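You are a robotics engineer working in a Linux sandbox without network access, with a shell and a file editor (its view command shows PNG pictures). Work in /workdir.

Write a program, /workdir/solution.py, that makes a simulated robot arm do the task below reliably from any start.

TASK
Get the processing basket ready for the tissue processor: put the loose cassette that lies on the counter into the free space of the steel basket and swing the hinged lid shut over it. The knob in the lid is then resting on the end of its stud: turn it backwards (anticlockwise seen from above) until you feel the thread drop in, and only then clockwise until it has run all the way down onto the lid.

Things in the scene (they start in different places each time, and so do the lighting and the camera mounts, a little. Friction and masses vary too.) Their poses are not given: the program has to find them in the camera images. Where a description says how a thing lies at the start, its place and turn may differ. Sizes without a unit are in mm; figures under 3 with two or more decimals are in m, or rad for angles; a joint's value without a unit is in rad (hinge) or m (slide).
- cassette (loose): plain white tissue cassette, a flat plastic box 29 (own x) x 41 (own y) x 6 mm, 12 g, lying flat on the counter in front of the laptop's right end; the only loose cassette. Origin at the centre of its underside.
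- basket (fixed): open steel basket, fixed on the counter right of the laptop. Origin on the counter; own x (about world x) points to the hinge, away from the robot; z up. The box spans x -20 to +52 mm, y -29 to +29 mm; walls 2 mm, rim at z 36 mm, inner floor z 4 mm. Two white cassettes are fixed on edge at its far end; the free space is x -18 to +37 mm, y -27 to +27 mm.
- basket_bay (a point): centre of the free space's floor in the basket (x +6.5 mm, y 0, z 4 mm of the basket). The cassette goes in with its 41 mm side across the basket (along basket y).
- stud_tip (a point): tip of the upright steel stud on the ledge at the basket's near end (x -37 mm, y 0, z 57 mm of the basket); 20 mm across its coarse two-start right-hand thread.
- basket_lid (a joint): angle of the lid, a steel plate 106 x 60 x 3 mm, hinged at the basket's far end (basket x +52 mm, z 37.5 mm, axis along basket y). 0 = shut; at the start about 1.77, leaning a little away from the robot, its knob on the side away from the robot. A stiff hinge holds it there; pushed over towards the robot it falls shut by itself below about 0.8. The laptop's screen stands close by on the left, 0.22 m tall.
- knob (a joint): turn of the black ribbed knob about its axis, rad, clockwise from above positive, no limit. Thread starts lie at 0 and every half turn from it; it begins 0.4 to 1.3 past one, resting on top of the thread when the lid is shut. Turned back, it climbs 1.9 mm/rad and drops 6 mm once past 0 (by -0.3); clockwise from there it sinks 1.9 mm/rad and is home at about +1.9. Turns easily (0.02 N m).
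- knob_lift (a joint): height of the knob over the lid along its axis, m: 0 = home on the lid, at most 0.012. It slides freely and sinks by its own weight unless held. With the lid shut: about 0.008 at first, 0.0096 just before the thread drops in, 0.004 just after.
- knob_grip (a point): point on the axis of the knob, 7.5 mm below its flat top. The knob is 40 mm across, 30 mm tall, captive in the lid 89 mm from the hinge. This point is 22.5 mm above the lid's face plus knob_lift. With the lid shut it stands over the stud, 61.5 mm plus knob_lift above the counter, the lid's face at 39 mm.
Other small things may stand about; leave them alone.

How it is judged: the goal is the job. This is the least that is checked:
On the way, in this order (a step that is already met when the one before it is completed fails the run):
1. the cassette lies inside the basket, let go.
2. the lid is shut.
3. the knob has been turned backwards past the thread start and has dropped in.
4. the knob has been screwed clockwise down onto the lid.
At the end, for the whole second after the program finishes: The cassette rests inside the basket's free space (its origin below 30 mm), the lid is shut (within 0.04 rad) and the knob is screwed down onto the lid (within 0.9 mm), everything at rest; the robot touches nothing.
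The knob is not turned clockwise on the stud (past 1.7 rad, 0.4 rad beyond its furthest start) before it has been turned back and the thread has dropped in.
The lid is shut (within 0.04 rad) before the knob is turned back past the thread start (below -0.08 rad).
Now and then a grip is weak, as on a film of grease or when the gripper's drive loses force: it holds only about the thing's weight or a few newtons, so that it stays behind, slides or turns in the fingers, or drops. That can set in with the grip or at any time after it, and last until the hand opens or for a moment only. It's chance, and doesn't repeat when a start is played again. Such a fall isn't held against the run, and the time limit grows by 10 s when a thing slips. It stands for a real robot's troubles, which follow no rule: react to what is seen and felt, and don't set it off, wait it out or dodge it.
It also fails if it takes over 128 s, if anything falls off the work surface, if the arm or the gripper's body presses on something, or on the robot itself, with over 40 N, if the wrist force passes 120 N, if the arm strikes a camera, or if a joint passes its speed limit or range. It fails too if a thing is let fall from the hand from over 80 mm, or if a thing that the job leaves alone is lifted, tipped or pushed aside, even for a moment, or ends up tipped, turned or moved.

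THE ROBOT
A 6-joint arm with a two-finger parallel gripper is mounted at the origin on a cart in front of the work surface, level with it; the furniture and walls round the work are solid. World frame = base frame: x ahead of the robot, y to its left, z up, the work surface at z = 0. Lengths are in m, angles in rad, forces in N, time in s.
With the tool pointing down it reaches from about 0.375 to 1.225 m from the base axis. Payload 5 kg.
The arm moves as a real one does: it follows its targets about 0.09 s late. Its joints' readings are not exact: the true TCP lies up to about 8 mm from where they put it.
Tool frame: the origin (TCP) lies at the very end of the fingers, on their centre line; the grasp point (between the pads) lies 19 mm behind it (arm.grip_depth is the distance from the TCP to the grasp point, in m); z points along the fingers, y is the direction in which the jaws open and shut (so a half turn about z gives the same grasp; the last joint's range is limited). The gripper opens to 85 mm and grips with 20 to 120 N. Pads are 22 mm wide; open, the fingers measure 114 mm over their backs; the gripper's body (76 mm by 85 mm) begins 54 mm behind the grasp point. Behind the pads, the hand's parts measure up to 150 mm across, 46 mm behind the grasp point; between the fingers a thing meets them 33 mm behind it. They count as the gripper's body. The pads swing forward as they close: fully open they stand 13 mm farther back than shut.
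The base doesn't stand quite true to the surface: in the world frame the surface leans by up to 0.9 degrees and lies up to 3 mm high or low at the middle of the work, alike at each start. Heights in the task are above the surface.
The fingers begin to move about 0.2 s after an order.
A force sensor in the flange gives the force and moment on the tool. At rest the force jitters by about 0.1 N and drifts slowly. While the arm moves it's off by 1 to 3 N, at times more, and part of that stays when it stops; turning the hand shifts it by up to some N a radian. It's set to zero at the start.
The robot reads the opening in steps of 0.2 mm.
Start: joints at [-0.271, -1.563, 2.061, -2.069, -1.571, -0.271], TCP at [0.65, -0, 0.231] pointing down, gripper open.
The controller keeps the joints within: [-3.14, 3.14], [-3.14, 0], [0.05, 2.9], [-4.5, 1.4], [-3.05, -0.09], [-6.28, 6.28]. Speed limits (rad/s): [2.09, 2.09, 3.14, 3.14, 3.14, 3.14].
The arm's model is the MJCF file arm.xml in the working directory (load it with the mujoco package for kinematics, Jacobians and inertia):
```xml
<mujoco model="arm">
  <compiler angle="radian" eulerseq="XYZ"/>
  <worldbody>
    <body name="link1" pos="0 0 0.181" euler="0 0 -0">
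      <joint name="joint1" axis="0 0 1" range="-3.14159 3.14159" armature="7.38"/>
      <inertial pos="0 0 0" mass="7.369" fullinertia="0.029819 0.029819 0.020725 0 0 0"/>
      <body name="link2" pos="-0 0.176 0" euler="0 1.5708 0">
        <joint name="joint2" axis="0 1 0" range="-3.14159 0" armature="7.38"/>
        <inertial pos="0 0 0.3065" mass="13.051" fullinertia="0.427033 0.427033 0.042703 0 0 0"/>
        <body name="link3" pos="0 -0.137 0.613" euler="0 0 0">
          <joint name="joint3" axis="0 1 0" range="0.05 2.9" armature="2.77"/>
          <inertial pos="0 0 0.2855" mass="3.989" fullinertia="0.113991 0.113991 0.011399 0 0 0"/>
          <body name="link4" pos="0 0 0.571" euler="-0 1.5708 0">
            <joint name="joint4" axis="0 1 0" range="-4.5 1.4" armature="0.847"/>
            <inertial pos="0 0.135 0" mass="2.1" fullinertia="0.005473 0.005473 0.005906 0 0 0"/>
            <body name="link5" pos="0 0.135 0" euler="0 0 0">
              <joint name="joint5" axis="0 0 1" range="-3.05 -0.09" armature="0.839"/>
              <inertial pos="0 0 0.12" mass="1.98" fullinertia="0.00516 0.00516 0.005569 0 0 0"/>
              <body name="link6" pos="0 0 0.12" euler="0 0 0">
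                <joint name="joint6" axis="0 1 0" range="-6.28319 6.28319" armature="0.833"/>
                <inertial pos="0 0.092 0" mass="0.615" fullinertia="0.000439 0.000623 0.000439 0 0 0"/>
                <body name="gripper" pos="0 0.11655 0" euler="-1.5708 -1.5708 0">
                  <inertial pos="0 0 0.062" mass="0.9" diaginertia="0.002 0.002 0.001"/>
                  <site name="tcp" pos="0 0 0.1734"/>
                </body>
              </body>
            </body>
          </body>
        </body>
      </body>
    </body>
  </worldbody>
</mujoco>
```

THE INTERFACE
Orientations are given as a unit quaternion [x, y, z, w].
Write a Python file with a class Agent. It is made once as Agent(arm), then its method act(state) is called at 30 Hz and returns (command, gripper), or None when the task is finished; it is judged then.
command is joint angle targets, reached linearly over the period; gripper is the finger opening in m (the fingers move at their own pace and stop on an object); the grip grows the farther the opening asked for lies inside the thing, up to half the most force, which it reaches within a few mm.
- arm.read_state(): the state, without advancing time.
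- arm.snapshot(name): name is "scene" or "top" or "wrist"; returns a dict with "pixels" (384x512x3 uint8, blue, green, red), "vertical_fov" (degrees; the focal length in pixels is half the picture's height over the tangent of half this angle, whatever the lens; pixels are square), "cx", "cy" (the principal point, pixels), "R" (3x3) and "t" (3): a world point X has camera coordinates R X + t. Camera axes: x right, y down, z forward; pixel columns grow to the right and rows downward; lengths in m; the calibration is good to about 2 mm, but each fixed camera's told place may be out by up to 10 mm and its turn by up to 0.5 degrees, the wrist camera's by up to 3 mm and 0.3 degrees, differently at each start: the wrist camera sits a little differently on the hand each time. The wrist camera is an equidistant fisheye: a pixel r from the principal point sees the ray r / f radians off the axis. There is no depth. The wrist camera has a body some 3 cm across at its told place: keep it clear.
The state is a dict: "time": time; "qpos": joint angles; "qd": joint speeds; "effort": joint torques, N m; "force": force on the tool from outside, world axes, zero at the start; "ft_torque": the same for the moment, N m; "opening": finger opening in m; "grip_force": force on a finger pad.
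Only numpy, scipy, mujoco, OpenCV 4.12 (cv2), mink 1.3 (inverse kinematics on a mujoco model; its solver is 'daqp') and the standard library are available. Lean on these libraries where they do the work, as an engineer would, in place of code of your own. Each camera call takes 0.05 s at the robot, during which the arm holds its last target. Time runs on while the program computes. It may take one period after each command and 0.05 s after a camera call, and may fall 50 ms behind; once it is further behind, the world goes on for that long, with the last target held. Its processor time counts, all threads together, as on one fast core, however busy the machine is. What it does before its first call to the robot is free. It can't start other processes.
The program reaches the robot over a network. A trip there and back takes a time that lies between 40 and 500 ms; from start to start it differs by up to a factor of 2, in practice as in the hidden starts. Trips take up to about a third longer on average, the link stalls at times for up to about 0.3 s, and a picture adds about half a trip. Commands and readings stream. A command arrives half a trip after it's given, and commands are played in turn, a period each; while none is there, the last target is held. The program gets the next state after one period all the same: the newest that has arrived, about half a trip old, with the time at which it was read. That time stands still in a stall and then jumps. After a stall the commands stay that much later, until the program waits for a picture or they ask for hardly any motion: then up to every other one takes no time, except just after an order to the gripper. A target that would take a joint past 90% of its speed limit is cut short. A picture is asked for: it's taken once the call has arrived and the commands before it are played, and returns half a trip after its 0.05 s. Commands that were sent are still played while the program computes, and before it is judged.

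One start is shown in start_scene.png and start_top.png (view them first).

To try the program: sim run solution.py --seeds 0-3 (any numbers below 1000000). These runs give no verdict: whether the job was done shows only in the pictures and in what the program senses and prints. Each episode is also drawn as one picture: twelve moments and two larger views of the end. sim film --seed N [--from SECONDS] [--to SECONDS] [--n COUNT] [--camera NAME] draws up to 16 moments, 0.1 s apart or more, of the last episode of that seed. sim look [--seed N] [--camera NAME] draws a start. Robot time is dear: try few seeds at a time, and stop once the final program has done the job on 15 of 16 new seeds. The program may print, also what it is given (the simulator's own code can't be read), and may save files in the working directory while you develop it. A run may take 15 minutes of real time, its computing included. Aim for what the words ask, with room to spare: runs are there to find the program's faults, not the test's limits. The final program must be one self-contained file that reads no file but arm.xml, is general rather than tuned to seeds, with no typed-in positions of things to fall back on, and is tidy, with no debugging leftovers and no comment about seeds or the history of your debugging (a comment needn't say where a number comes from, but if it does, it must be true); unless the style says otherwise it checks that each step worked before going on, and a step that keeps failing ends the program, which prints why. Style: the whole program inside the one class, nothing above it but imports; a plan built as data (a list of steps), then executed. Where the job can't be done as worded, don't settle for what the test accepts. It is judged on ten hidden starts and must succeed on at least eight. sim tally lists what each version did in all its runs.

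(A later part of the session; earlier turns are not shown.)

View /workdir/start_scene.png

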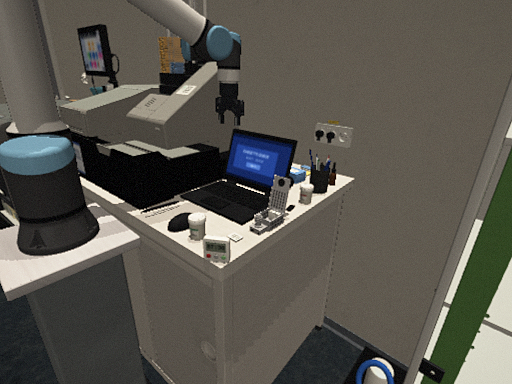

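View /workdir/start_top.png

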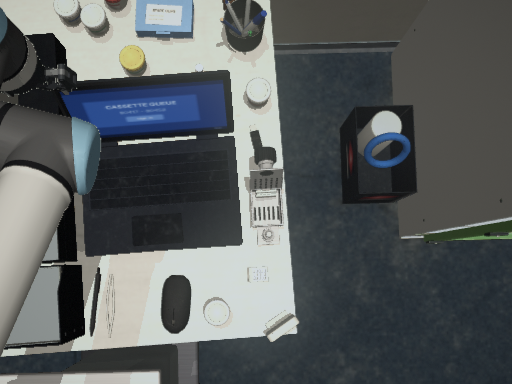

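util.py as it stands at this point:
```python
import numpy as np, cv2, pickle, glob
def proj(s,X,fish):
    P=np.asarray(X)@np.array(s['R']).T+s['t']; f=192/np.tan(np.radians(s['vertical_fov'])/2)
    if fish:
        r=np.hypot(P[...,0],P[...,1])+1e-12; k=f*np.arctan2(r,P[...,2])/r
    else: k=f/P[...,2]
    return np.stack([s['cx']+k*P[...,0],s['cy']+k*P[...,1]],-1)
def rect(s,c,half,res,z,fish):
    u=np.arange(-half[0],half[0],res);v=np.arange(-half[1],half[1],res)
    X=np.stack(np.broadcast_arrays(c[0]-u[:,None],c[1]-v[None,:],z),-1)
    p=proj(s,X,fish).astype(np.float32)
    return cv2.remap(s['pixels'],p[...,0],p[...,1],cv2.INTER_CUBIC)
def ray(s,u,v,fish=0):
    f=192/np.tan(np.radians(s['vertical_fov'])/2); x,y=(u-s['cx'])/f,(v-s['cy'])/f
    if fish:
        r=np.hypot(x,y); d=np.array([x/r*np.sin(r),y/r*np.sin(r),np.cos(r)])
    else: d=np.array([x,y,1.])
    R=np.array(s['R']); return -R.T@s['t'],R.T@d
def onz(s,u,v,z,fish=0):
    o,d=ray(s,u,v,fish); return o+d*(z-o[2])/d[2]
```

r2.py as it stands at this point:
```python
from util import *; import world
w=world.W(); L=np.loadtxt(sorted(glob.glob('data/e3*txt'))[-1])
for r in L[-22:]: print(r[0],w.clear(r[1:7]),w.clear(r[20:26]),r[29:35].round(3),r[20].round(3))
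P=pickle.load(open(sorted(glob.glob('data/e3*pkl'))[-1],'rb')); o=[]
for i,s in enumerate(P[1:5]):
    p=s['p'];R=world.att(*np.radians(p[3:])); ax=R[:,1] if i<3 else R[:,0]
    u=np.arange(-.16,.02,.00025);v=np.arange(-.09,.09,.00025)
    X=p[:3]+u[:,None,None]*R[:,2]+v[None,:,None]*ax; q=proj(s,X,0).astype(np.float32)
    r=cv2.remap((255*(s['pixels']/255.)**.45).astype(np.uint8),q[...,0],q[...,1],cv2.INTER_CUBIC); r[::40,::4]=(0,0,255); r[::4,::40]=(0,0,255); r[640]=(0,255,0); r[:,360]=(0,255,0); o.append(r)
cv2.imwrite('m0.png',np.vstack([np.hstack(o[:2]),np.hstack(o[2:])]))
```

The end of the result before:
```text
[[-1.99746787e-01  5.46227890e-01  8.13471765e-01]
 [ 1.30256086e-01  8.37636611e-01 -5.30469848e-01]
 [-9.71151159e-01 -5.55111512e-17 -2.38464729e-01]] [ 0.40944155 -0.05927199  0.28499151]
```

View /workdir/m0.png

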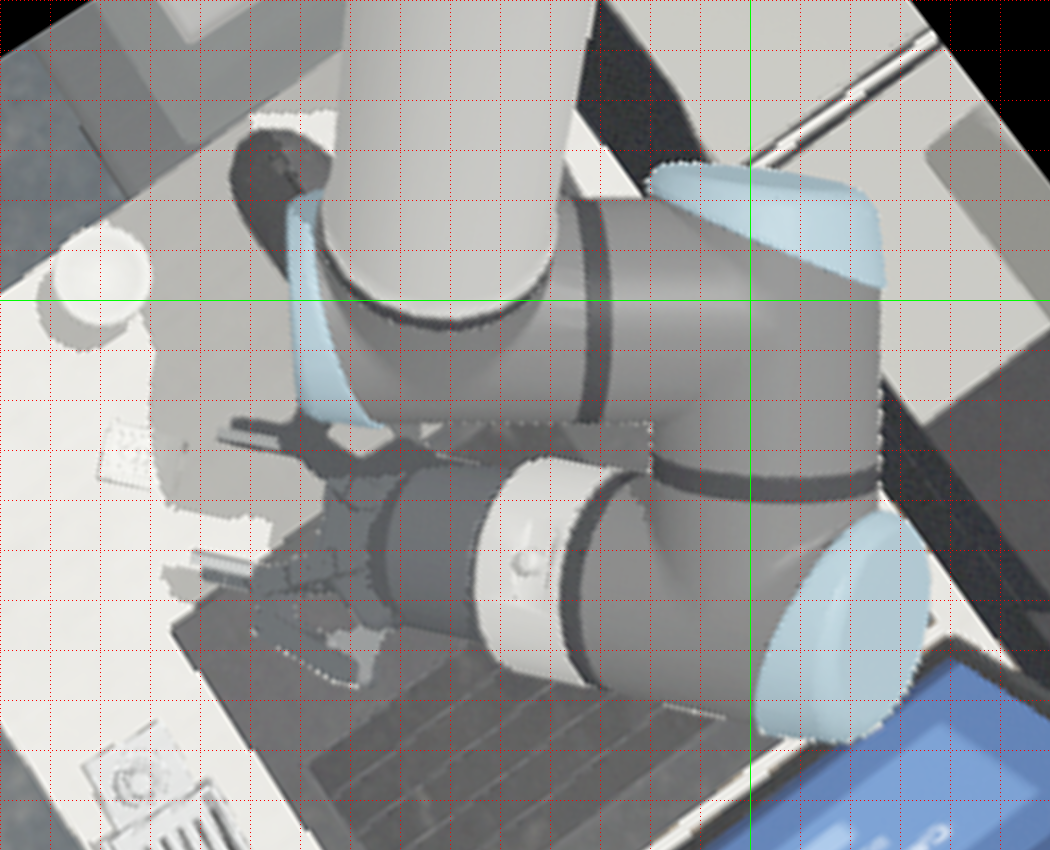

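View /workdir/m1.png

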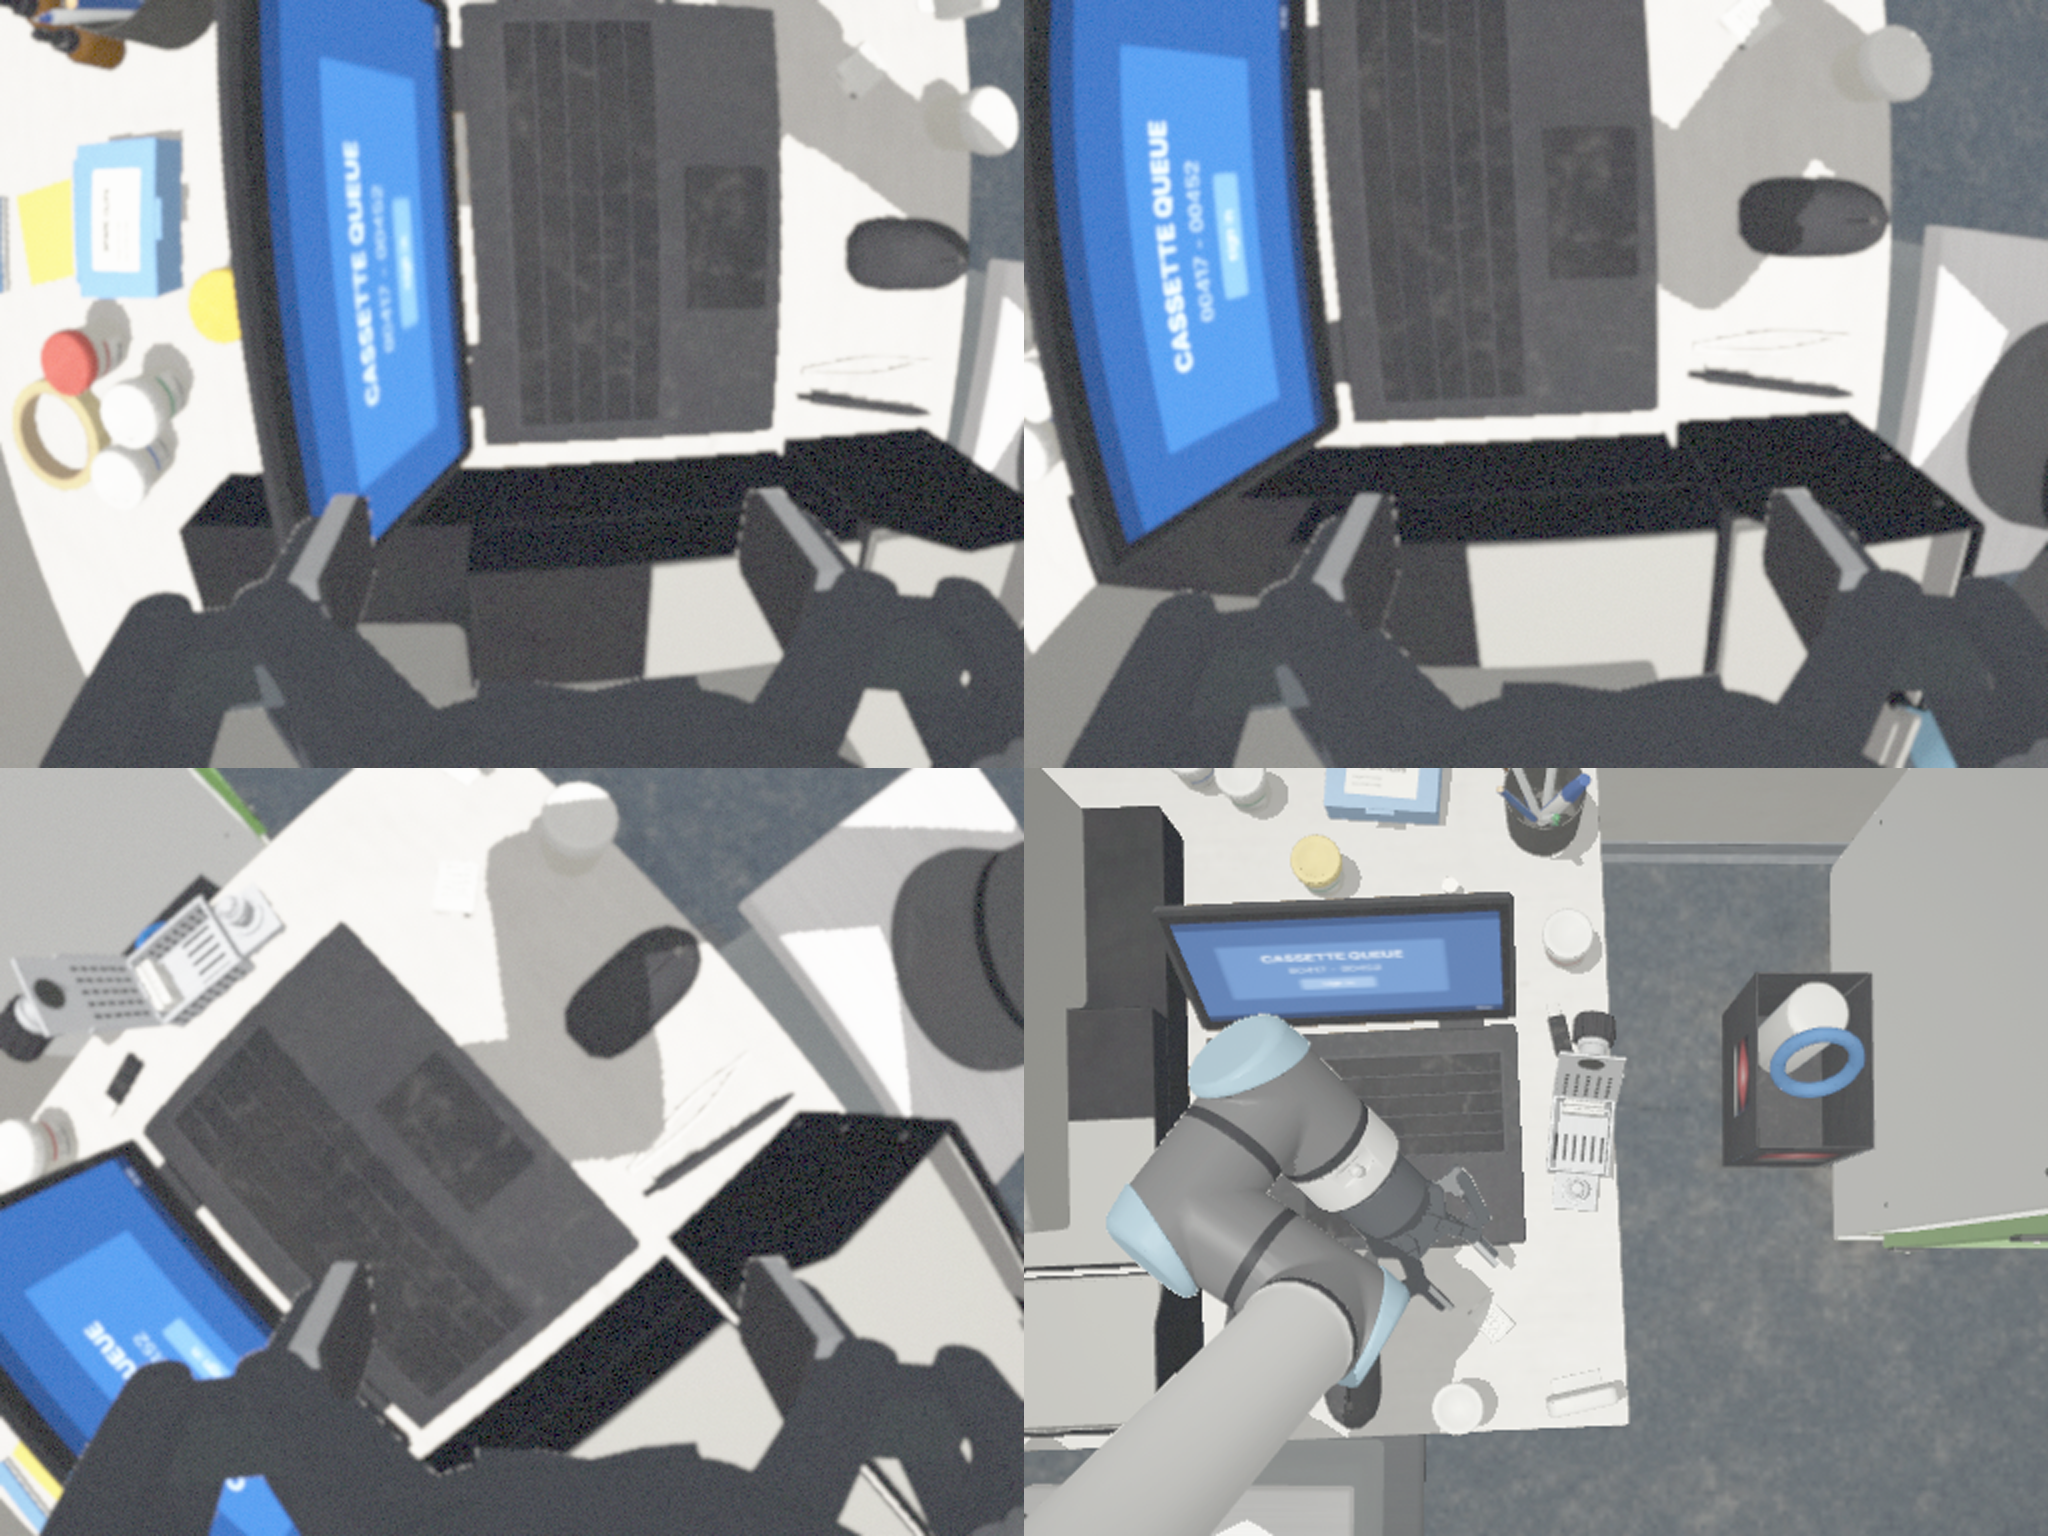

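```bash
cd /workdir; cat > r4.py <<'E'
from util import *
d=pickle.load(open(sorted(glob.glob('data/p2*'))[0],'rb'))
def tri(obs):
    A=np.zeros((3,3));b=np.zeros(3);rs=[]
    for k,(u,v) in obs.items():
        s=d[k] if isinstance(k,str) else d['w'][k]; o,r=ray(s,u/2-.25,v/2-.25,not isinstance(k,str)); r=r/np.linalg.norm(r); P=(np.eye(3)-np.outer(r,r)); w=.2 if isinstance(k,str) else 1; A+=P*w;b+=P@o*w;rs.append((P,o))
    X=np.linalg.solve(A,b); return X.round(4),[round(np.linalg.norm(P@(X-o))*1000,1) for P,o in rs]
for n,o in dict(tb={0:(785,440),1:(653,423),2:(669,470)},tf={0:(922,429),1:(826,414),2:(800,343)},ttf={1:(958,523),2:(950,353),'scene':(258,312)},peak={0:(968,549),2:(835,483),'top':(131,568)},
 lr={0:(651,562),1:(444,545)},far={0:(470,571),'top':(128,240)},lfr={0:(771,10),2:(343,156),3:(612,452),4:(652,588),5:(590,570)},lfl={0:(772,429),1:(634,408),2:(639,476)},lbr={0:(462,5),2:(146,362)},lbl={0:(487,443),1:(332,421),2:(421,659)},scr={'top':(130,140),1:(80,580)},
 jar={0:(987,120),1:(872,63),2:(579,50),6:(764,332),7:(812,310)},timer1={6:(486,152),7:(486,112),4:(880,288),3:(744,186)},timer2={6:(612,200),7:(628,160),4:(970,372),3:(820,246)},hood={1:(632,665),'top':(44,462)}).items(): print(n,*tri(o))
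print(onz(d['top'],243.5,63.5,.22),onz(d['top'],302,328,0),onz(d['top'],287,0,0),onz(d['top'],44/2,240/2,.3))
g=lambda s,a,b:cv2.resize(s['pixels'][b:b+170,a:a+300],None,fx=3.4,fy=3.4,interpolation=cv2.INTER_CUBIC)
e=pickle.load(open(sorted(glob.glob('data/p2*'))[1],'rb'))
cv2.imwrite('m1.png',np.vstack([np.hstack([g(x['w'][k],a,b) for x in (d,e)]) for k,a,b in((4,0,145),(7,140,150),(8,140,150))]))
E
python r4.py
```

View /workdir/m1.png

```text
tb [ 0.3615 -0.0111  0.0116] [np.float64(0.5), np.float64(0.8), np.float64(0.4)]
tf [ 0.2273 -0.0158  0.0087] [np.float64(2.0), np.float64(3.8), np.float64(1.9)]
ttf [ 0.229 -0.019  0.194] [np.float64(0.8), np.float64(1.6), np.float64(9.7)]
peak [ 0.3136 -0.0131  0.1911] [np.float64(0.8), np.float64(0.9), np.float64(2.5)]
lr [0.4946 0.0023 0.1526] [np.float64(0.8), np.float64(0.8)]
far [0.5931 0.0028 0.1575] [np.float64(0.8), np.float64(4.2)]
lfr [ 0.3945 -0.3242  0.0197] [np.float64(0.8), np.float64(0.9), np.float64(1.4), np.float64(0.3), np.float64(1.5)]
lfl [ 0.3798 -0.0266  0.0263] [np.float64(0.8), np.float64(1.9), np.float64(1.1)]
lbr [ 0.6028 -0.3146  0.0231] [np.float64(0.6), np.float64(0.6)]
lbl [ 0.5879 -0.0159  0.0217] [np.float64(0.5), np.float64(1.2), np.float64(0.7)]
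scr [ 0.6656 -0.0085  0.2257] [np.float64(6.2), np.float64(1.2)]
jar [ 0.2344 -0.2655  0.0583] [np.float64(0.5), np.float64(1.7), np.float64(1.3), np.float64(1.0), np.float64(1.9)]
timer1 [ 0.248  -0.4114  0.066 ] [np.float64(0.9), np.float64(1.0), np.float64(1.7), np.float64(1.0)]
timer2 [ 0.2225 -0.3573  0.0584] [np.float64(1.7), np.float64(0.8), np.float64(2.5), np.float64(0.9)]
hood [0.3972 0.0658 0.1771] [np.float64(0.9), np.float64(4.3)]
[ 0.68101921 -0.31283262  0.22      ] [ 0.217516   -0.42554878  0.        ] [ 8.68725275e-01 -3.99229178e-01 -2.22044605e-16] [0.57039292 0.03276936 0.3       ]
```

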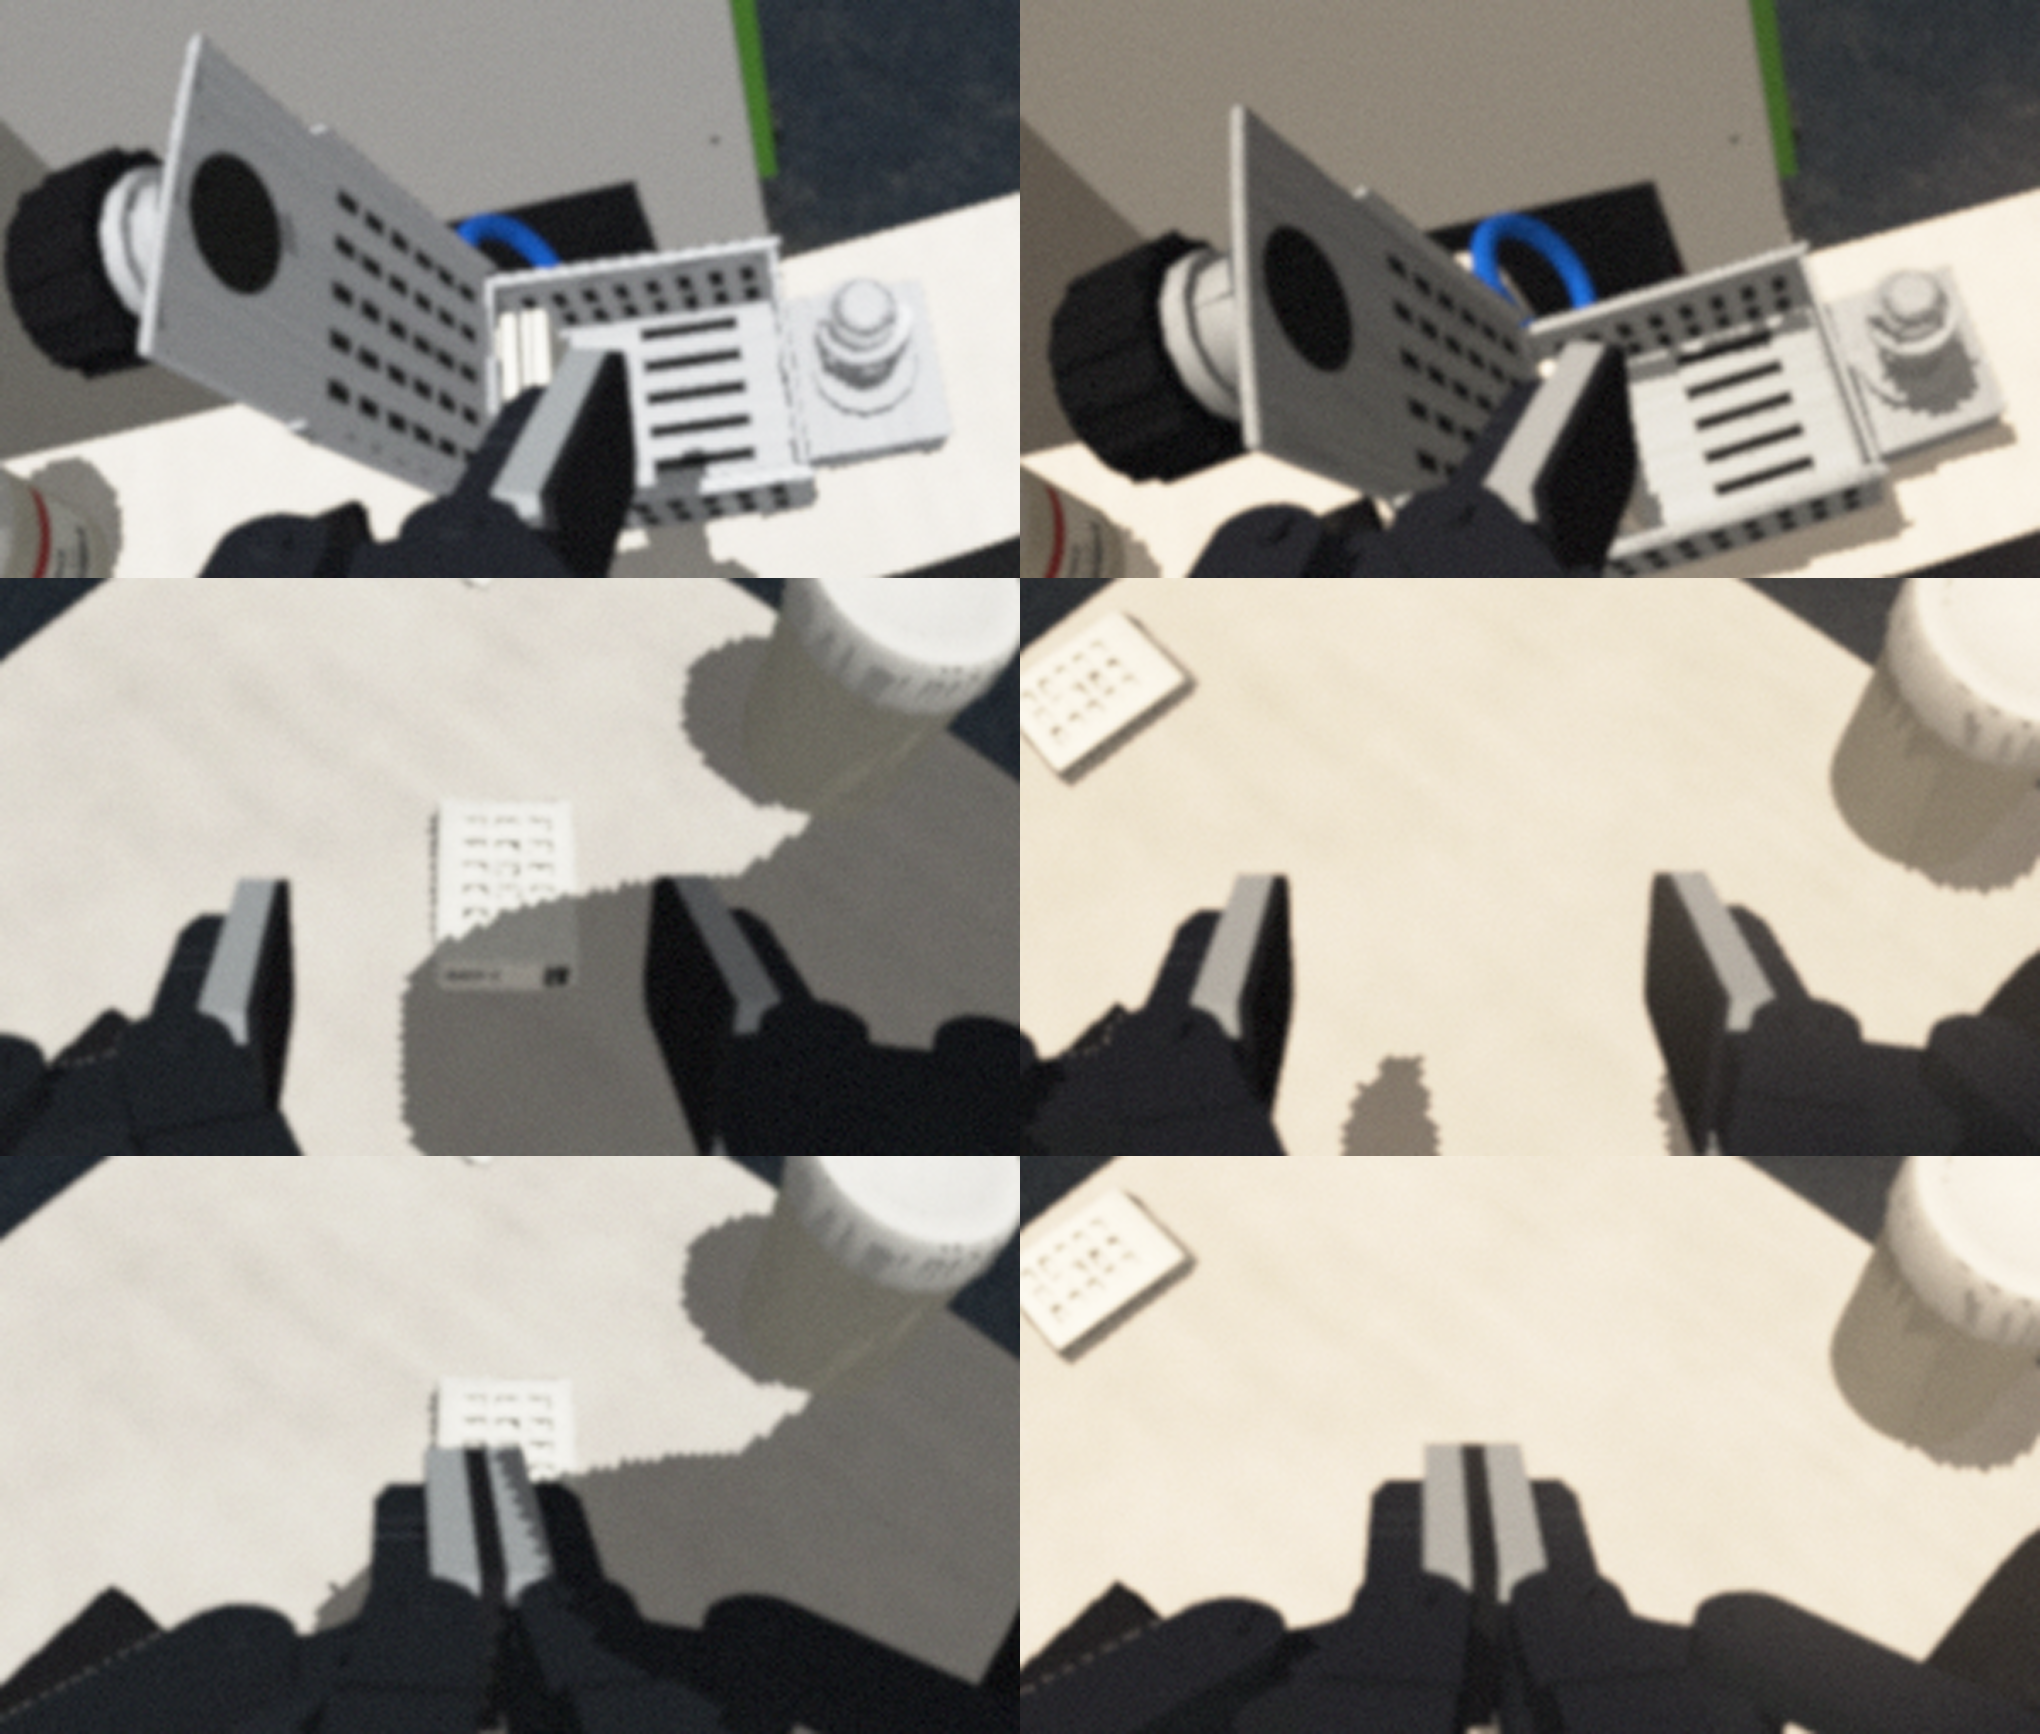

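```bash
cd /workdir; cat > world.py <<'E'
import numpy as np, mujoco, mink, time
from scipy.spatial.transform import Rotation as Rot
G=mujoco.mjtGeom
Q1=-.650
def att(az,tilt,roll=0): return Rot.from_euler('ZYZ',[az,tilt,np.pi+roll]).as_matrix()@np.diag([1,-1,-1.])
def least(p,az,L=.28995):
    n=Q1+np.pi/2; return np.arcsin(np.clip((.174-p[0]*np.cos(n)-p[1]*np.sin(n))/L/np.cos(az-n),0,1))
class W:
    def __init__(s):
        sp=mujoco.MjSpec.from_file('arm.xml'); s.c=mink.Configuration(sp.compile()); s.t=mink.FrameTask('tcp','site',1.,1.)
        def cyl(b,n,a,c,r,**k): b.add_geom(name=n,type=G.mjGEOM_CYLINDER,fromto=np.r_[a,c]/1e3,size=[r/1e3,0,0],**k)
        def hull(b,n,v,**k): sp.add_mesh(name=n,uservert=np.ravel(v)/1e3); b.add_geom(name=n,type=G.mjGEOM_MESH,meshname=n,**k)
        def box(x,y,z): return [(a,b,c) for a in x for b in y for c in z]
        R=dict(contype=1,conaffinity=0); T=dict(contype=2,conaffinity=0); B=sp.body
        cyl(B('link3'),'fore',(0,0,0),(0,0,571),46,**R); cyl(B('link4'),'w1',(0,-57,0),(0,135,0),47,**R)
        cyl(B('link5'),'w2',(0,0,-56),(0,0,120),47,**R); cyl(B('link5'),'w3',(0,-56,120),(0,117,120),47,**R)
        g=B('gripper'); a=np.linspace(0,6.283,17)[:-1]
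        hull(g,'body',[(38*np.cos(t),38*np.sin(t),z) for t in a for z in(0,45)]+box((-21,21),(-43,43),(60,72))+box((-15,15),(-20,20),(100,)),**R)
        hull(g,'cam',box((54,90),(-26,10),(12,48)),**R)
        for k in (1,-1):
            def link(par,y,z):
                b=par.add_body(pos=[0,k*y/1e3,z/1e3]); b.add_joint(axis=[k,0,0]); return b
            def pl(b,n,pts,kk): hull(b,n+str(k),[(e*x,k*y,z) for x,y,z in pts for e in(1,-1)],**kk)
            o=link(g,30.6,65.7); pl(o,'outer',[(14,0,-6),(14,33,-11),(14,38,-6),(14,44,45),(14,38,50),(14,31,45)],R)
            i=link(g,13.2,71.7); pl(i,'inner',[(20,-6,3),(20,5,-5),(15,43,43),(15,34,50)],R)
            f=link(i,37,44); pl(f,'heel',[(13,-6,0),(13,22,-11),(13,23,-3),(7.5,7,33),(7.5,5,39),(7.5,0,39)],T); pl(f,'pad',[(11,y,z) for y in(-7.5,.5) for z in(7,44.5)],T)
        E=dict(contype=0,conaffinity=3,margin=.03)
        def mb(n): return sp.worldbody.add_body(name=n,mocap=True)
        b=mb('room')
        hull(b,'counter',box((200,1000),(-430,600),(-50,0)),**{**E,'conaffinity':1})
        hull(b,'laptop',[(x,y,z) for x,y in((394,-325),(380,-26),(603,-315),(588,-16)) for z in(0,19)],**E)
        hull(b,'screen',[(x+d,y,z) for x,y,z in((605,-315,15),(590,-15,15),(672,-313,225),(657,-10,225)) for d in(0,12)],**E)
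        hull(b,'tray',[(x,y+d,h) for x,y,z in((222,-18,191),(316,-14,191),(365,-11,191)) for d in(0,160) for h in(0,z)],**E)
        hull(b,'printer',box((368,760),(-5,300),(0,158)),**E); hull(b,'hood',box((385,800),(55,300),(158,330)),**E)
        b=mb('basket'); hull(b,'box',box((-20,52),(-29,29),(0,36)),**E); hull(b,'ledge',box((-56,-20),(-22,22),(0,24)),**E); cyl(b,'stud',(-37,0,0),(-37,0,57),10,**E)
        b=mb('lid'); hull(b,'plate',box((-106,0),(-30,30),(-1.5,1.5)),**E); cyl(b,'knob',(-89,0,0),(-89,0,43),20,**E)
        cyl(mb('jar'),'jar',(0,0,0),(0,0,59),25,**E); hull(mb('mouse'),'mouse',[(55*np.cos(t)*k,30*np.sin(t)*k,z) for t in a for k,z in((1,0),(1,20),(.6,36))],**E)
        s.m=sp.compile(); s.d=mujoco.MjData(s.m)
        s.scene((.485,-.378,0),(.235,-.265),(.27,-.157))
    def put(s,n,p,R=Rot.identity()):
        i=s.m.body(n).mocapid[0]; s.d.mocap_pos[i]=p; s.d.mocap_quat[i]=R.as_quat(scalar_first=True)
    def scene(s,b,jar,mouse,lid=1.77):
        R=Rot.from_euler('z',b[2]); s.put('basket',(*b[:2],0),R); s.put('lid',np.r_[b[:2],0]+R.apply([.052,0,.0375]),R*Rot.from_euler('y',lid)); s.put('jar',(*jar,0)); s.put('mouse',(*mouse,0))
    def ik(s,p,R,q=(-.65,-1.3,2.4,-2.4,-2.5,1.7)):
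        s.c.update(np.array(q)); s.t.set_target(mink.SE3.from_rotation_and_translation(mink.SO3.from_matrix(R),np.array(p,float)))
        for i in range(30):
            v=mink.solve_ik(s.c,[s.t],1.,'daqp',1e-6); s.c.integrate_inplace(v*min(1,.5/np.abs(v).max()),1.)
            if np.abs(v).max()<1e-4: return s.c.q.copy()
    def clear(s,q,op=.05):
        if q is None: return (-1,'ik','')
        th=.699-np.arcsin((op/2-.0057)/.0575); s.d.qpos[:]=np.r_[q,[th,th,-th]*2]; mujoco.mj_kinematics(s.m,s.d); mujoco.mj_collision(s.m,s.d)
        if not s.d.ncon: return (.03,'','')
        c=s.d.contact[int(np.argmin(s.d.contact.dist))]; return round(c.dist,4),s.m.geom(c.geom1).name,s.m.geom(c.geom2).name
C=[(95,250),(161,227),(112,245),(88,240),(125,247),(118,246),(112,252),(141,236),(127,249),(152,219),(107,248),(124,262),(109,250),(150,235),(108,255),(95,249),(143,233),(142,236),(132,252),(115,253),(137,243),(93,236),(103,238),(143,229),(128,259),(147,226),(141,261),(147,233),(104,254),(123,259),(144,244),(134,266),(128,236),(104,234),(98,242),(120,274),(135,236),(152,215),(121,261),(131,247)]
S=[(151,163),(148,172),(149,180),(151,189),(148,149),(147,153),(147,166),(149,168),(153,204),(151,155),(150,147),(151,188),(146,202),(141,153),(150,154),(138,153),(151,166),(152,155),(147,174),(146,169),(150,182),(143,158),(150,178),(147,160),(148,178),(155,186),(153,214),(147,158),(142,154),(147,190),(148,161),(151,152),(147,186),(147,175),(146,195),(151,176),(148,186),(151,161),(150,172),(145,166)]
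J=[(74,308),(57,308),(67,308),(73,306),(56,282),(65,310),(81,291),(70,299),(57,292),(92,286),(151,211),(56,306),(59,306),(55,276),(63,308),(60,290),(55,305),(70,310),(92,298),(63,280),(64,312),(66,290),(89,296),(86,293),(61,299),(86,278),(59,290),(61,304),(70,310),(72,294),(69,293),(75,272),(61,307),(64,307),(64,289),(59,309),(54,301),(68,303),(45,289),(54,304)]
def wp(c): return np.array([.69-.0015*c[1],-.153-.0015*c[0]])
if __name__=='__main__':
    import glob
    w=W(); L=np.loadtxt(sorted(glob.glob('data/e3*txt'))[0])
    for r in L[-14:-7]: print(w.clear(r[20:26],0),r[31])
    def best(c,op,offs,z,rolls=(0,)):
        o=[]
        for az in range(25,66,4):
          a=np.radians(az); e=np.array([np.cos(a),np.sin(a)]); j=np.array([e[1],-e[0]])
          for al,la in offs:
           for ro in rolls:
            for dt in(0,.05):
              p=c+e*(al-.008)+j*la; t=least(p,a)+dt; h=z+.011*np.sin(t)+abs(np.sin(ro))*.008
              o.append((*w.clear(w.ik([*p,h],att(a,t,ro)),op),az,int(np.degrees(t)),al,la,ro))
        return max(o)
    for i in range(40):
        j=wp(J[i]); j=j+(np.array([.365,-.32])-j)*.04
        w.scene((*(wp(S[i])+[.035,.002]),0),j,(.27,-.17)); c=wp(C[i])
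        print(i,c.round(3),'mid',best(c,.056,[(0,0)],.001),'\tend',best(c,.045,[(.015,0)],.001)[:5],'\tpress',best(c,.0,[(.010,0),(.006,-.01)],.006,(-.4,0,.4)))
E
python world.py
```

```text
(0.0189, 'w2', 'tray') 0.06085608000000006
(0.0132, 'w2', 'tray') 0.056033593996913544
(0.0079, 'w2', 'tray') 0.05154231308641982
(0.003, 'w2', 'tray') 0.04739453124999998
(-0.0015, 'w2', 'tray') 0.0435996128395062
(-0.0056, 'w2', 'tray') 0.04016378331790124
(-0.0092, 'w2', 'tray') 0.03708991999999989
0 [ 0.315 -0.296] mid (0.0134, 'outer-1', 'laptop', 37, 54, 0, 0, 0) 	end (0.0128, 'outer-1', 'laptop', 41, 48) 	press (0.0271, 'outer1', 'counter', 37, 50, 0.01, 0, -0.4)
1 [ 0.349 -0.394] mid (-0.0201, 'w3', 'laptop', 53, 78, 0, 0, 0) 	end (-0.0109, 'w1', 'mouse', 61, 69) 	press (-0.0034, 'stud', 'outer-1', 57, 71, 0.01, 0, -0.4)
2 [ 0.322 -0.321] mid (0.0099, 'outer-1', 'laptop', 37, 60, 0, 0, 0) 	end (0.0073, 'heel-1', 'laptop', 45, 52) 	press (0.024, 'outer1', 'counter', 41, 54, 0.01, 0, -0.4)
3 [ 0.33  -0.285] mid (0.011, 'heel-1', 'laptop', 33, 49, 0, 0, 0) 	end (0.0077, 'heel-1', 'laptop', 33, 45) 	press (0.03, 'outer1', 'counter', 33, 47, 0.006, -0.01, -0.4)
4 [ 0.319 -0.34 ] mid (0.0094, 'inner-1', 'laptop', 45, 64, 0, 0, 0) 	end (0.0083, 'outer-1', 'laptop', 45, 58) 	press (0.0192, 'w2', 'tray', 45, 60, 0.01, 0, -0.4)
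5 [ 0.321 -0.33 ] mid (0.0101, 'outer-1', 'laptop', 41, 61, 0, 0, 0) 	end (0.0078, 'inner-1', 'laptop', 37, 57) 	press (0.0217, 'outer1', 'counter', 41, 57, 0.01, 0, -0.4)
6 [ 0.312 -0.321] mid (0.0074, 'jar', 'heel1', 33, 65, 0, 0, 0) 	end (0.0093, 'outer-1', 'laptop', 33, 59) 	press (0.021, 'outer1', 'counter', 37, 58, 0.01, 0, -0.4)
7 [ 0.336 -0.364] mid (-0.0026, 'outer-1', 'ledge', 53, 67, 0, 0, 0) 	end (0.0032, 'outer-1', 'ledge', 53, 61) 	press (0.0144, 'body', 'laptop', 49, 63, 0.01, 0, -0.4)
8 [ 0.316 -0.344] mid (-0.0039, 'heel-1', 'ledge', 49, 68, 0, 0, 0) 	end (0.0031, 'heel-1', 'ledge', 45, 62) 	press (0.0184, 'outer1', 'counter', 45, 62, 0.01, 0, -0.4)
9 [ 0.361 -0.381] mid (-0.0044, 'outer-1', 'ledge', 53, 66, 0, 0, 0) 	end (-0.001, 'outer-1', 'ledge', 61, 61) 	press (0.0111, 'inner1', 'laptop', 53, 63, 0.006, -0.01, -0.4)
10 [ 0.318 -0.314] mid (0.0099, 'outer-1', 'laptop', 41, 57, 0, 0, 0) 	end (0.0094, 'outer-1', 'laptop', 41, 52) 	press (0.0238, 'outer1', 'counter', 37, 55, 0.01, 0, -0.4)
11 [ 0.297 -0.339] mid (-0.0009, 'body', 'laptop', 45, 71, 0, 0, 0) 	end (0.0106, 'outer-1', 'laptop', 41, 65) 	press (0.0123, 'body', 'laptop', 41, 67, 0.01, 0, -0.4)
12 [ 0.315 -0.316] mid (0.0078, 'heel-1', 'ledge', 41, 61, 0, 0, 0) 	end (0.009, 'outer-1', 'laptop', 41, 53) 	press (0.0226, 'outer1', 'counter', 37, 56, 0.01, 0, -0.4)
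13 [ 0.337 -0.378] mid (-0.0094, 'body', 'laptop', 49, 74, 0, 0, 0) 	end (0.0053, 'inner-1', 'laptop', 53, 65) 	press (0.008, 'inner-1', 'laptop', 53, 67, 0.01, 0, 0)
14 [ 0.307 -0.315] mid (0.0121, 'outer-1', 'laptop', 37, 61, 0, 0, 0) 	end (0.0112, 'w2', 'tray', 41, 54) 	press (0.0233, 'outer-1', 'laptop', 37, 58, 0.006, -0.01, 0)
15 [ 0.316 -0.296] mid (0.0117, 'outer-1', 'laptop', 29, 57, 0, 0, 0) 	end (0.0126, 'outer-1', 'laptop', 41, 47) 	press (0.0273, 'outer1', 'counter', 37, 50, 0.01, 0, -0.4)
16 [ 0.34  -0.368] mid (-0.0011, 'w2', 'tray', 57, 68, 0, 0, 0) 	end (0.0023, 'outer-1', 'ledge', 53, 60) 	press (0.0136, 'body', 'laptop', 49, 63, 0.01, 0, -0.4)
17 [ 0.336 -0.366] mid (0.0028, 'inner-1', 'laptop', 53, 68, 0, 0, 0) 	end (0.0071, 'inner-1', 'laptop', 45, 62) 	press (0.0135, 'body', 'laptop', 49, 63, 0.01, 0, -0.4)
18 [ 0.312 -0.351] mid (-0.0004, 'body', 'laptop', 49, 70, 0, 0, 0) 	end (0.0094, 'outer-1', 'laptop', 45, 63) 	press (0.0135, 'outer-1', 'laptop', 45, 66, 0.01, 0, 0)
19 [ 0.31  -0.326] mid (0.0054, 'body', 'laptop', 33, 67, 0, 0, 0) 	end (0.0098, 'outer-1', 'laptop', 37, 58) 	press (0.0209, 'outer1', 'counter', 41, 58, 0.01, 0, -0.4)
20 [ 0.325 -0.359] mid (-0.006, 'outer-1', 'ledge', 53, 68, 0, 0, 0) 	end (0.0, 'w2', 'printer', 53, 61) 	press (0.0131, 'outer-1', 'laptop', 45, 66, 0.006, -0.01, 0)
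21 [ 0.336 -0.292] mid (0.0077, 'heel-1', 'laptop', 33, 50, 0, 0, 0) 	end (0.0043, 'heel-1', 'laptop', 33, 46) 	press (0.03, '', '', 37, 46, 0.006, -0.01, -0.4)
22 [ 0.333 -0.308] mid (0.008, 'heel-1', 'laptop', 37, 53, 0, 0, 0) 	end (0.0044, 'heel-1', 'laptop', 29, 52) 	press (0.0271, 'outer1', 'counter', 37, 50, 0.006, -0.01, -0.4)
23 [ 0.346 -0.368] mid (0.0001, 'outer-1', 'ledge', 57, 66, 0, 0, 0) 	end (0.0032, 'w2', 'printer', 57, 59) 	press (0.0148, 'body', 'laptop', 49, 63, 0.006, -0.01, -0.4)
24 [ 0.301 -0.345] mid (-0.005, 'body', 'laptop', 45, 72, 0, 0, 0) 	end (0.01, 'outer-1', 'laptop', 45, 64) 	press (0.011, 'w2', 'tray', 45, 66, 0.01, 0, 0)
25 [ 0.351 -0.374] mid (-0.0145, 'outer-1', 'box', 53, 67, 0, 0, 0) 	end (-0.0133, 'heel-1', 'ledge', 61, 64) 	press (0.0117, 'w2', 'printer', 53, 64, 0.006, -0.01, -0.4)
26 [ 0.298 -0.364] mid (-0.0522, 'w3', 'counter', 45, 92, 0, 0, 0) 	end (-0.0112, 'heel-1', 'ledge', 49, 72) 	press (-0.0054, 'body', 'laptop', 49, 76, 0.01, 0, -0.4)
27 [ 0.34  -0.374] mid (-0.0006, 'outer-1', 'ledge', 53, 70, 0, 0, 0) 	end (0.0044, 'outer-1', 'ledge', 53, 62) 	press (0.0119, 'body', 'laptop', 53, 65, 0.01, 0, -0.4)
28 [ 0.309 -0.309] mid (0.0125, 'outer-1', 'laptop', 37, 59, 0, 0, 0) 	end (0.0117, 'outer-1', 'laptop', 37, 54) 	press (0.0235, 'w2', 'tray', 37, 56, 0.006, -0.01, 0)
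29 [ 0.301 -0.338] mid (0.0029, 'body', 'laptop', 45, 68, 0, 0, 0) 	end (0.0096, 'outer-1', 'ledge', 41, 63) 	press (0.0154, 'body', 'laptop', 41, 65, 0.01, 0, -0.4)
30 [ 0.324 -0.369] mid (-0.0102, 'body', 'laptop', 53, 74, 0, 0, 0) 	end (0.0047, 'inner-1', 'laptop', 49, 66) 	press (0.0083, 'body', 'laptop', 49, 68, 0.01, 0, 0)
31 [ 0.291 -0.354] mid (-0.0354, 'w3', 'laptop', 49, 83, 0, 0, 0) 	end (-0.0109, 'jar', 'outer1', 41, 73) 	press (-0.0053, 'jar', 'outer1', 45, 75, 0.01, 0, -0.4)
32 [ 0.336 -0.345] mid (-0.0065, 'heel-1', 'ledge', 53, 60, 0, 0, 0) 	end (0.0019, 'w2', 'tray', 53, 55) 	press (0.0209, 'outer1', 'counter', 45, 58, 0.006, -0.01, -0.4)
33 [ 0.339 -0.309] mid (0.0066, 'heel-1', 'laptop', 37, 52, 0, 0, 0) 	end (0.0025, 'heel-1', 'laptop', 29, 51) 	press (0.0266, 'inner1', 'laptop', 37, 50, 0.006, -0.01, -0.4)
34 [ 0.327 -0.3  ] mid (0.0098, 'heel-1', 'laptop', 41, 51, 0, 0, 0) 	end (0.0077, 'heel-1', 'laptop', 41, 47) 	press (0.028, 'outer1', 'counter', 37, 49, 0.01, 0, -0.4)
35 [ 0.279 -0.333] mid (-0.0096, 'w3', 'laptop', 45, 75, 0, 0, 0) 	end (0.0062, 'body', 'laptop', 41, 68) 	press (0.009, 'body', 'laptop', 41, 70, 0.01, 0, -0.4)
36 [ 0.336 -0.356] mid (-0.0085, 'heel-1', 'ledge', 49, 64, 0, 0, 0) 	end (-0.0046, 'heel-1', 'ledge', 53, 61) 	press (0.0172, 'body', 'laptop', 45, 62, 0.006, -0.01, -0.4)
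37 [ 0.367 -0.381] mid (-0.0076, 'stud', 'outer-1', 57, 65, 0, 0, 0) 	end (-0.0056, 'heel-1', 'ledge', 61, 59) 	press (0.0108, 'inner1', 'laptop', 57, 62, 0.006, -0.01, -0.4)
38 [ 0.298 -0.334] mid (0.0026, 'w2', 'tray', 45, 68, 0, 0, 0) 	end (0.0111, 'outer-1', 'laptop', 41, 62) 	press (0.0159, 'outer1', 'counter', 41, 65, 0.01, 0, -0.4)
39 [ 0.319 -0.35 ] mid (0.0058, 'w2', 'printer', 49, 67, 0, 0, 0) 	end (0.0075, 'inner-1', 'laptop', 45, 61) 	press (0.0168, 'body', 'laptop', 45, 63, 0.01, 0, -0.4)
```

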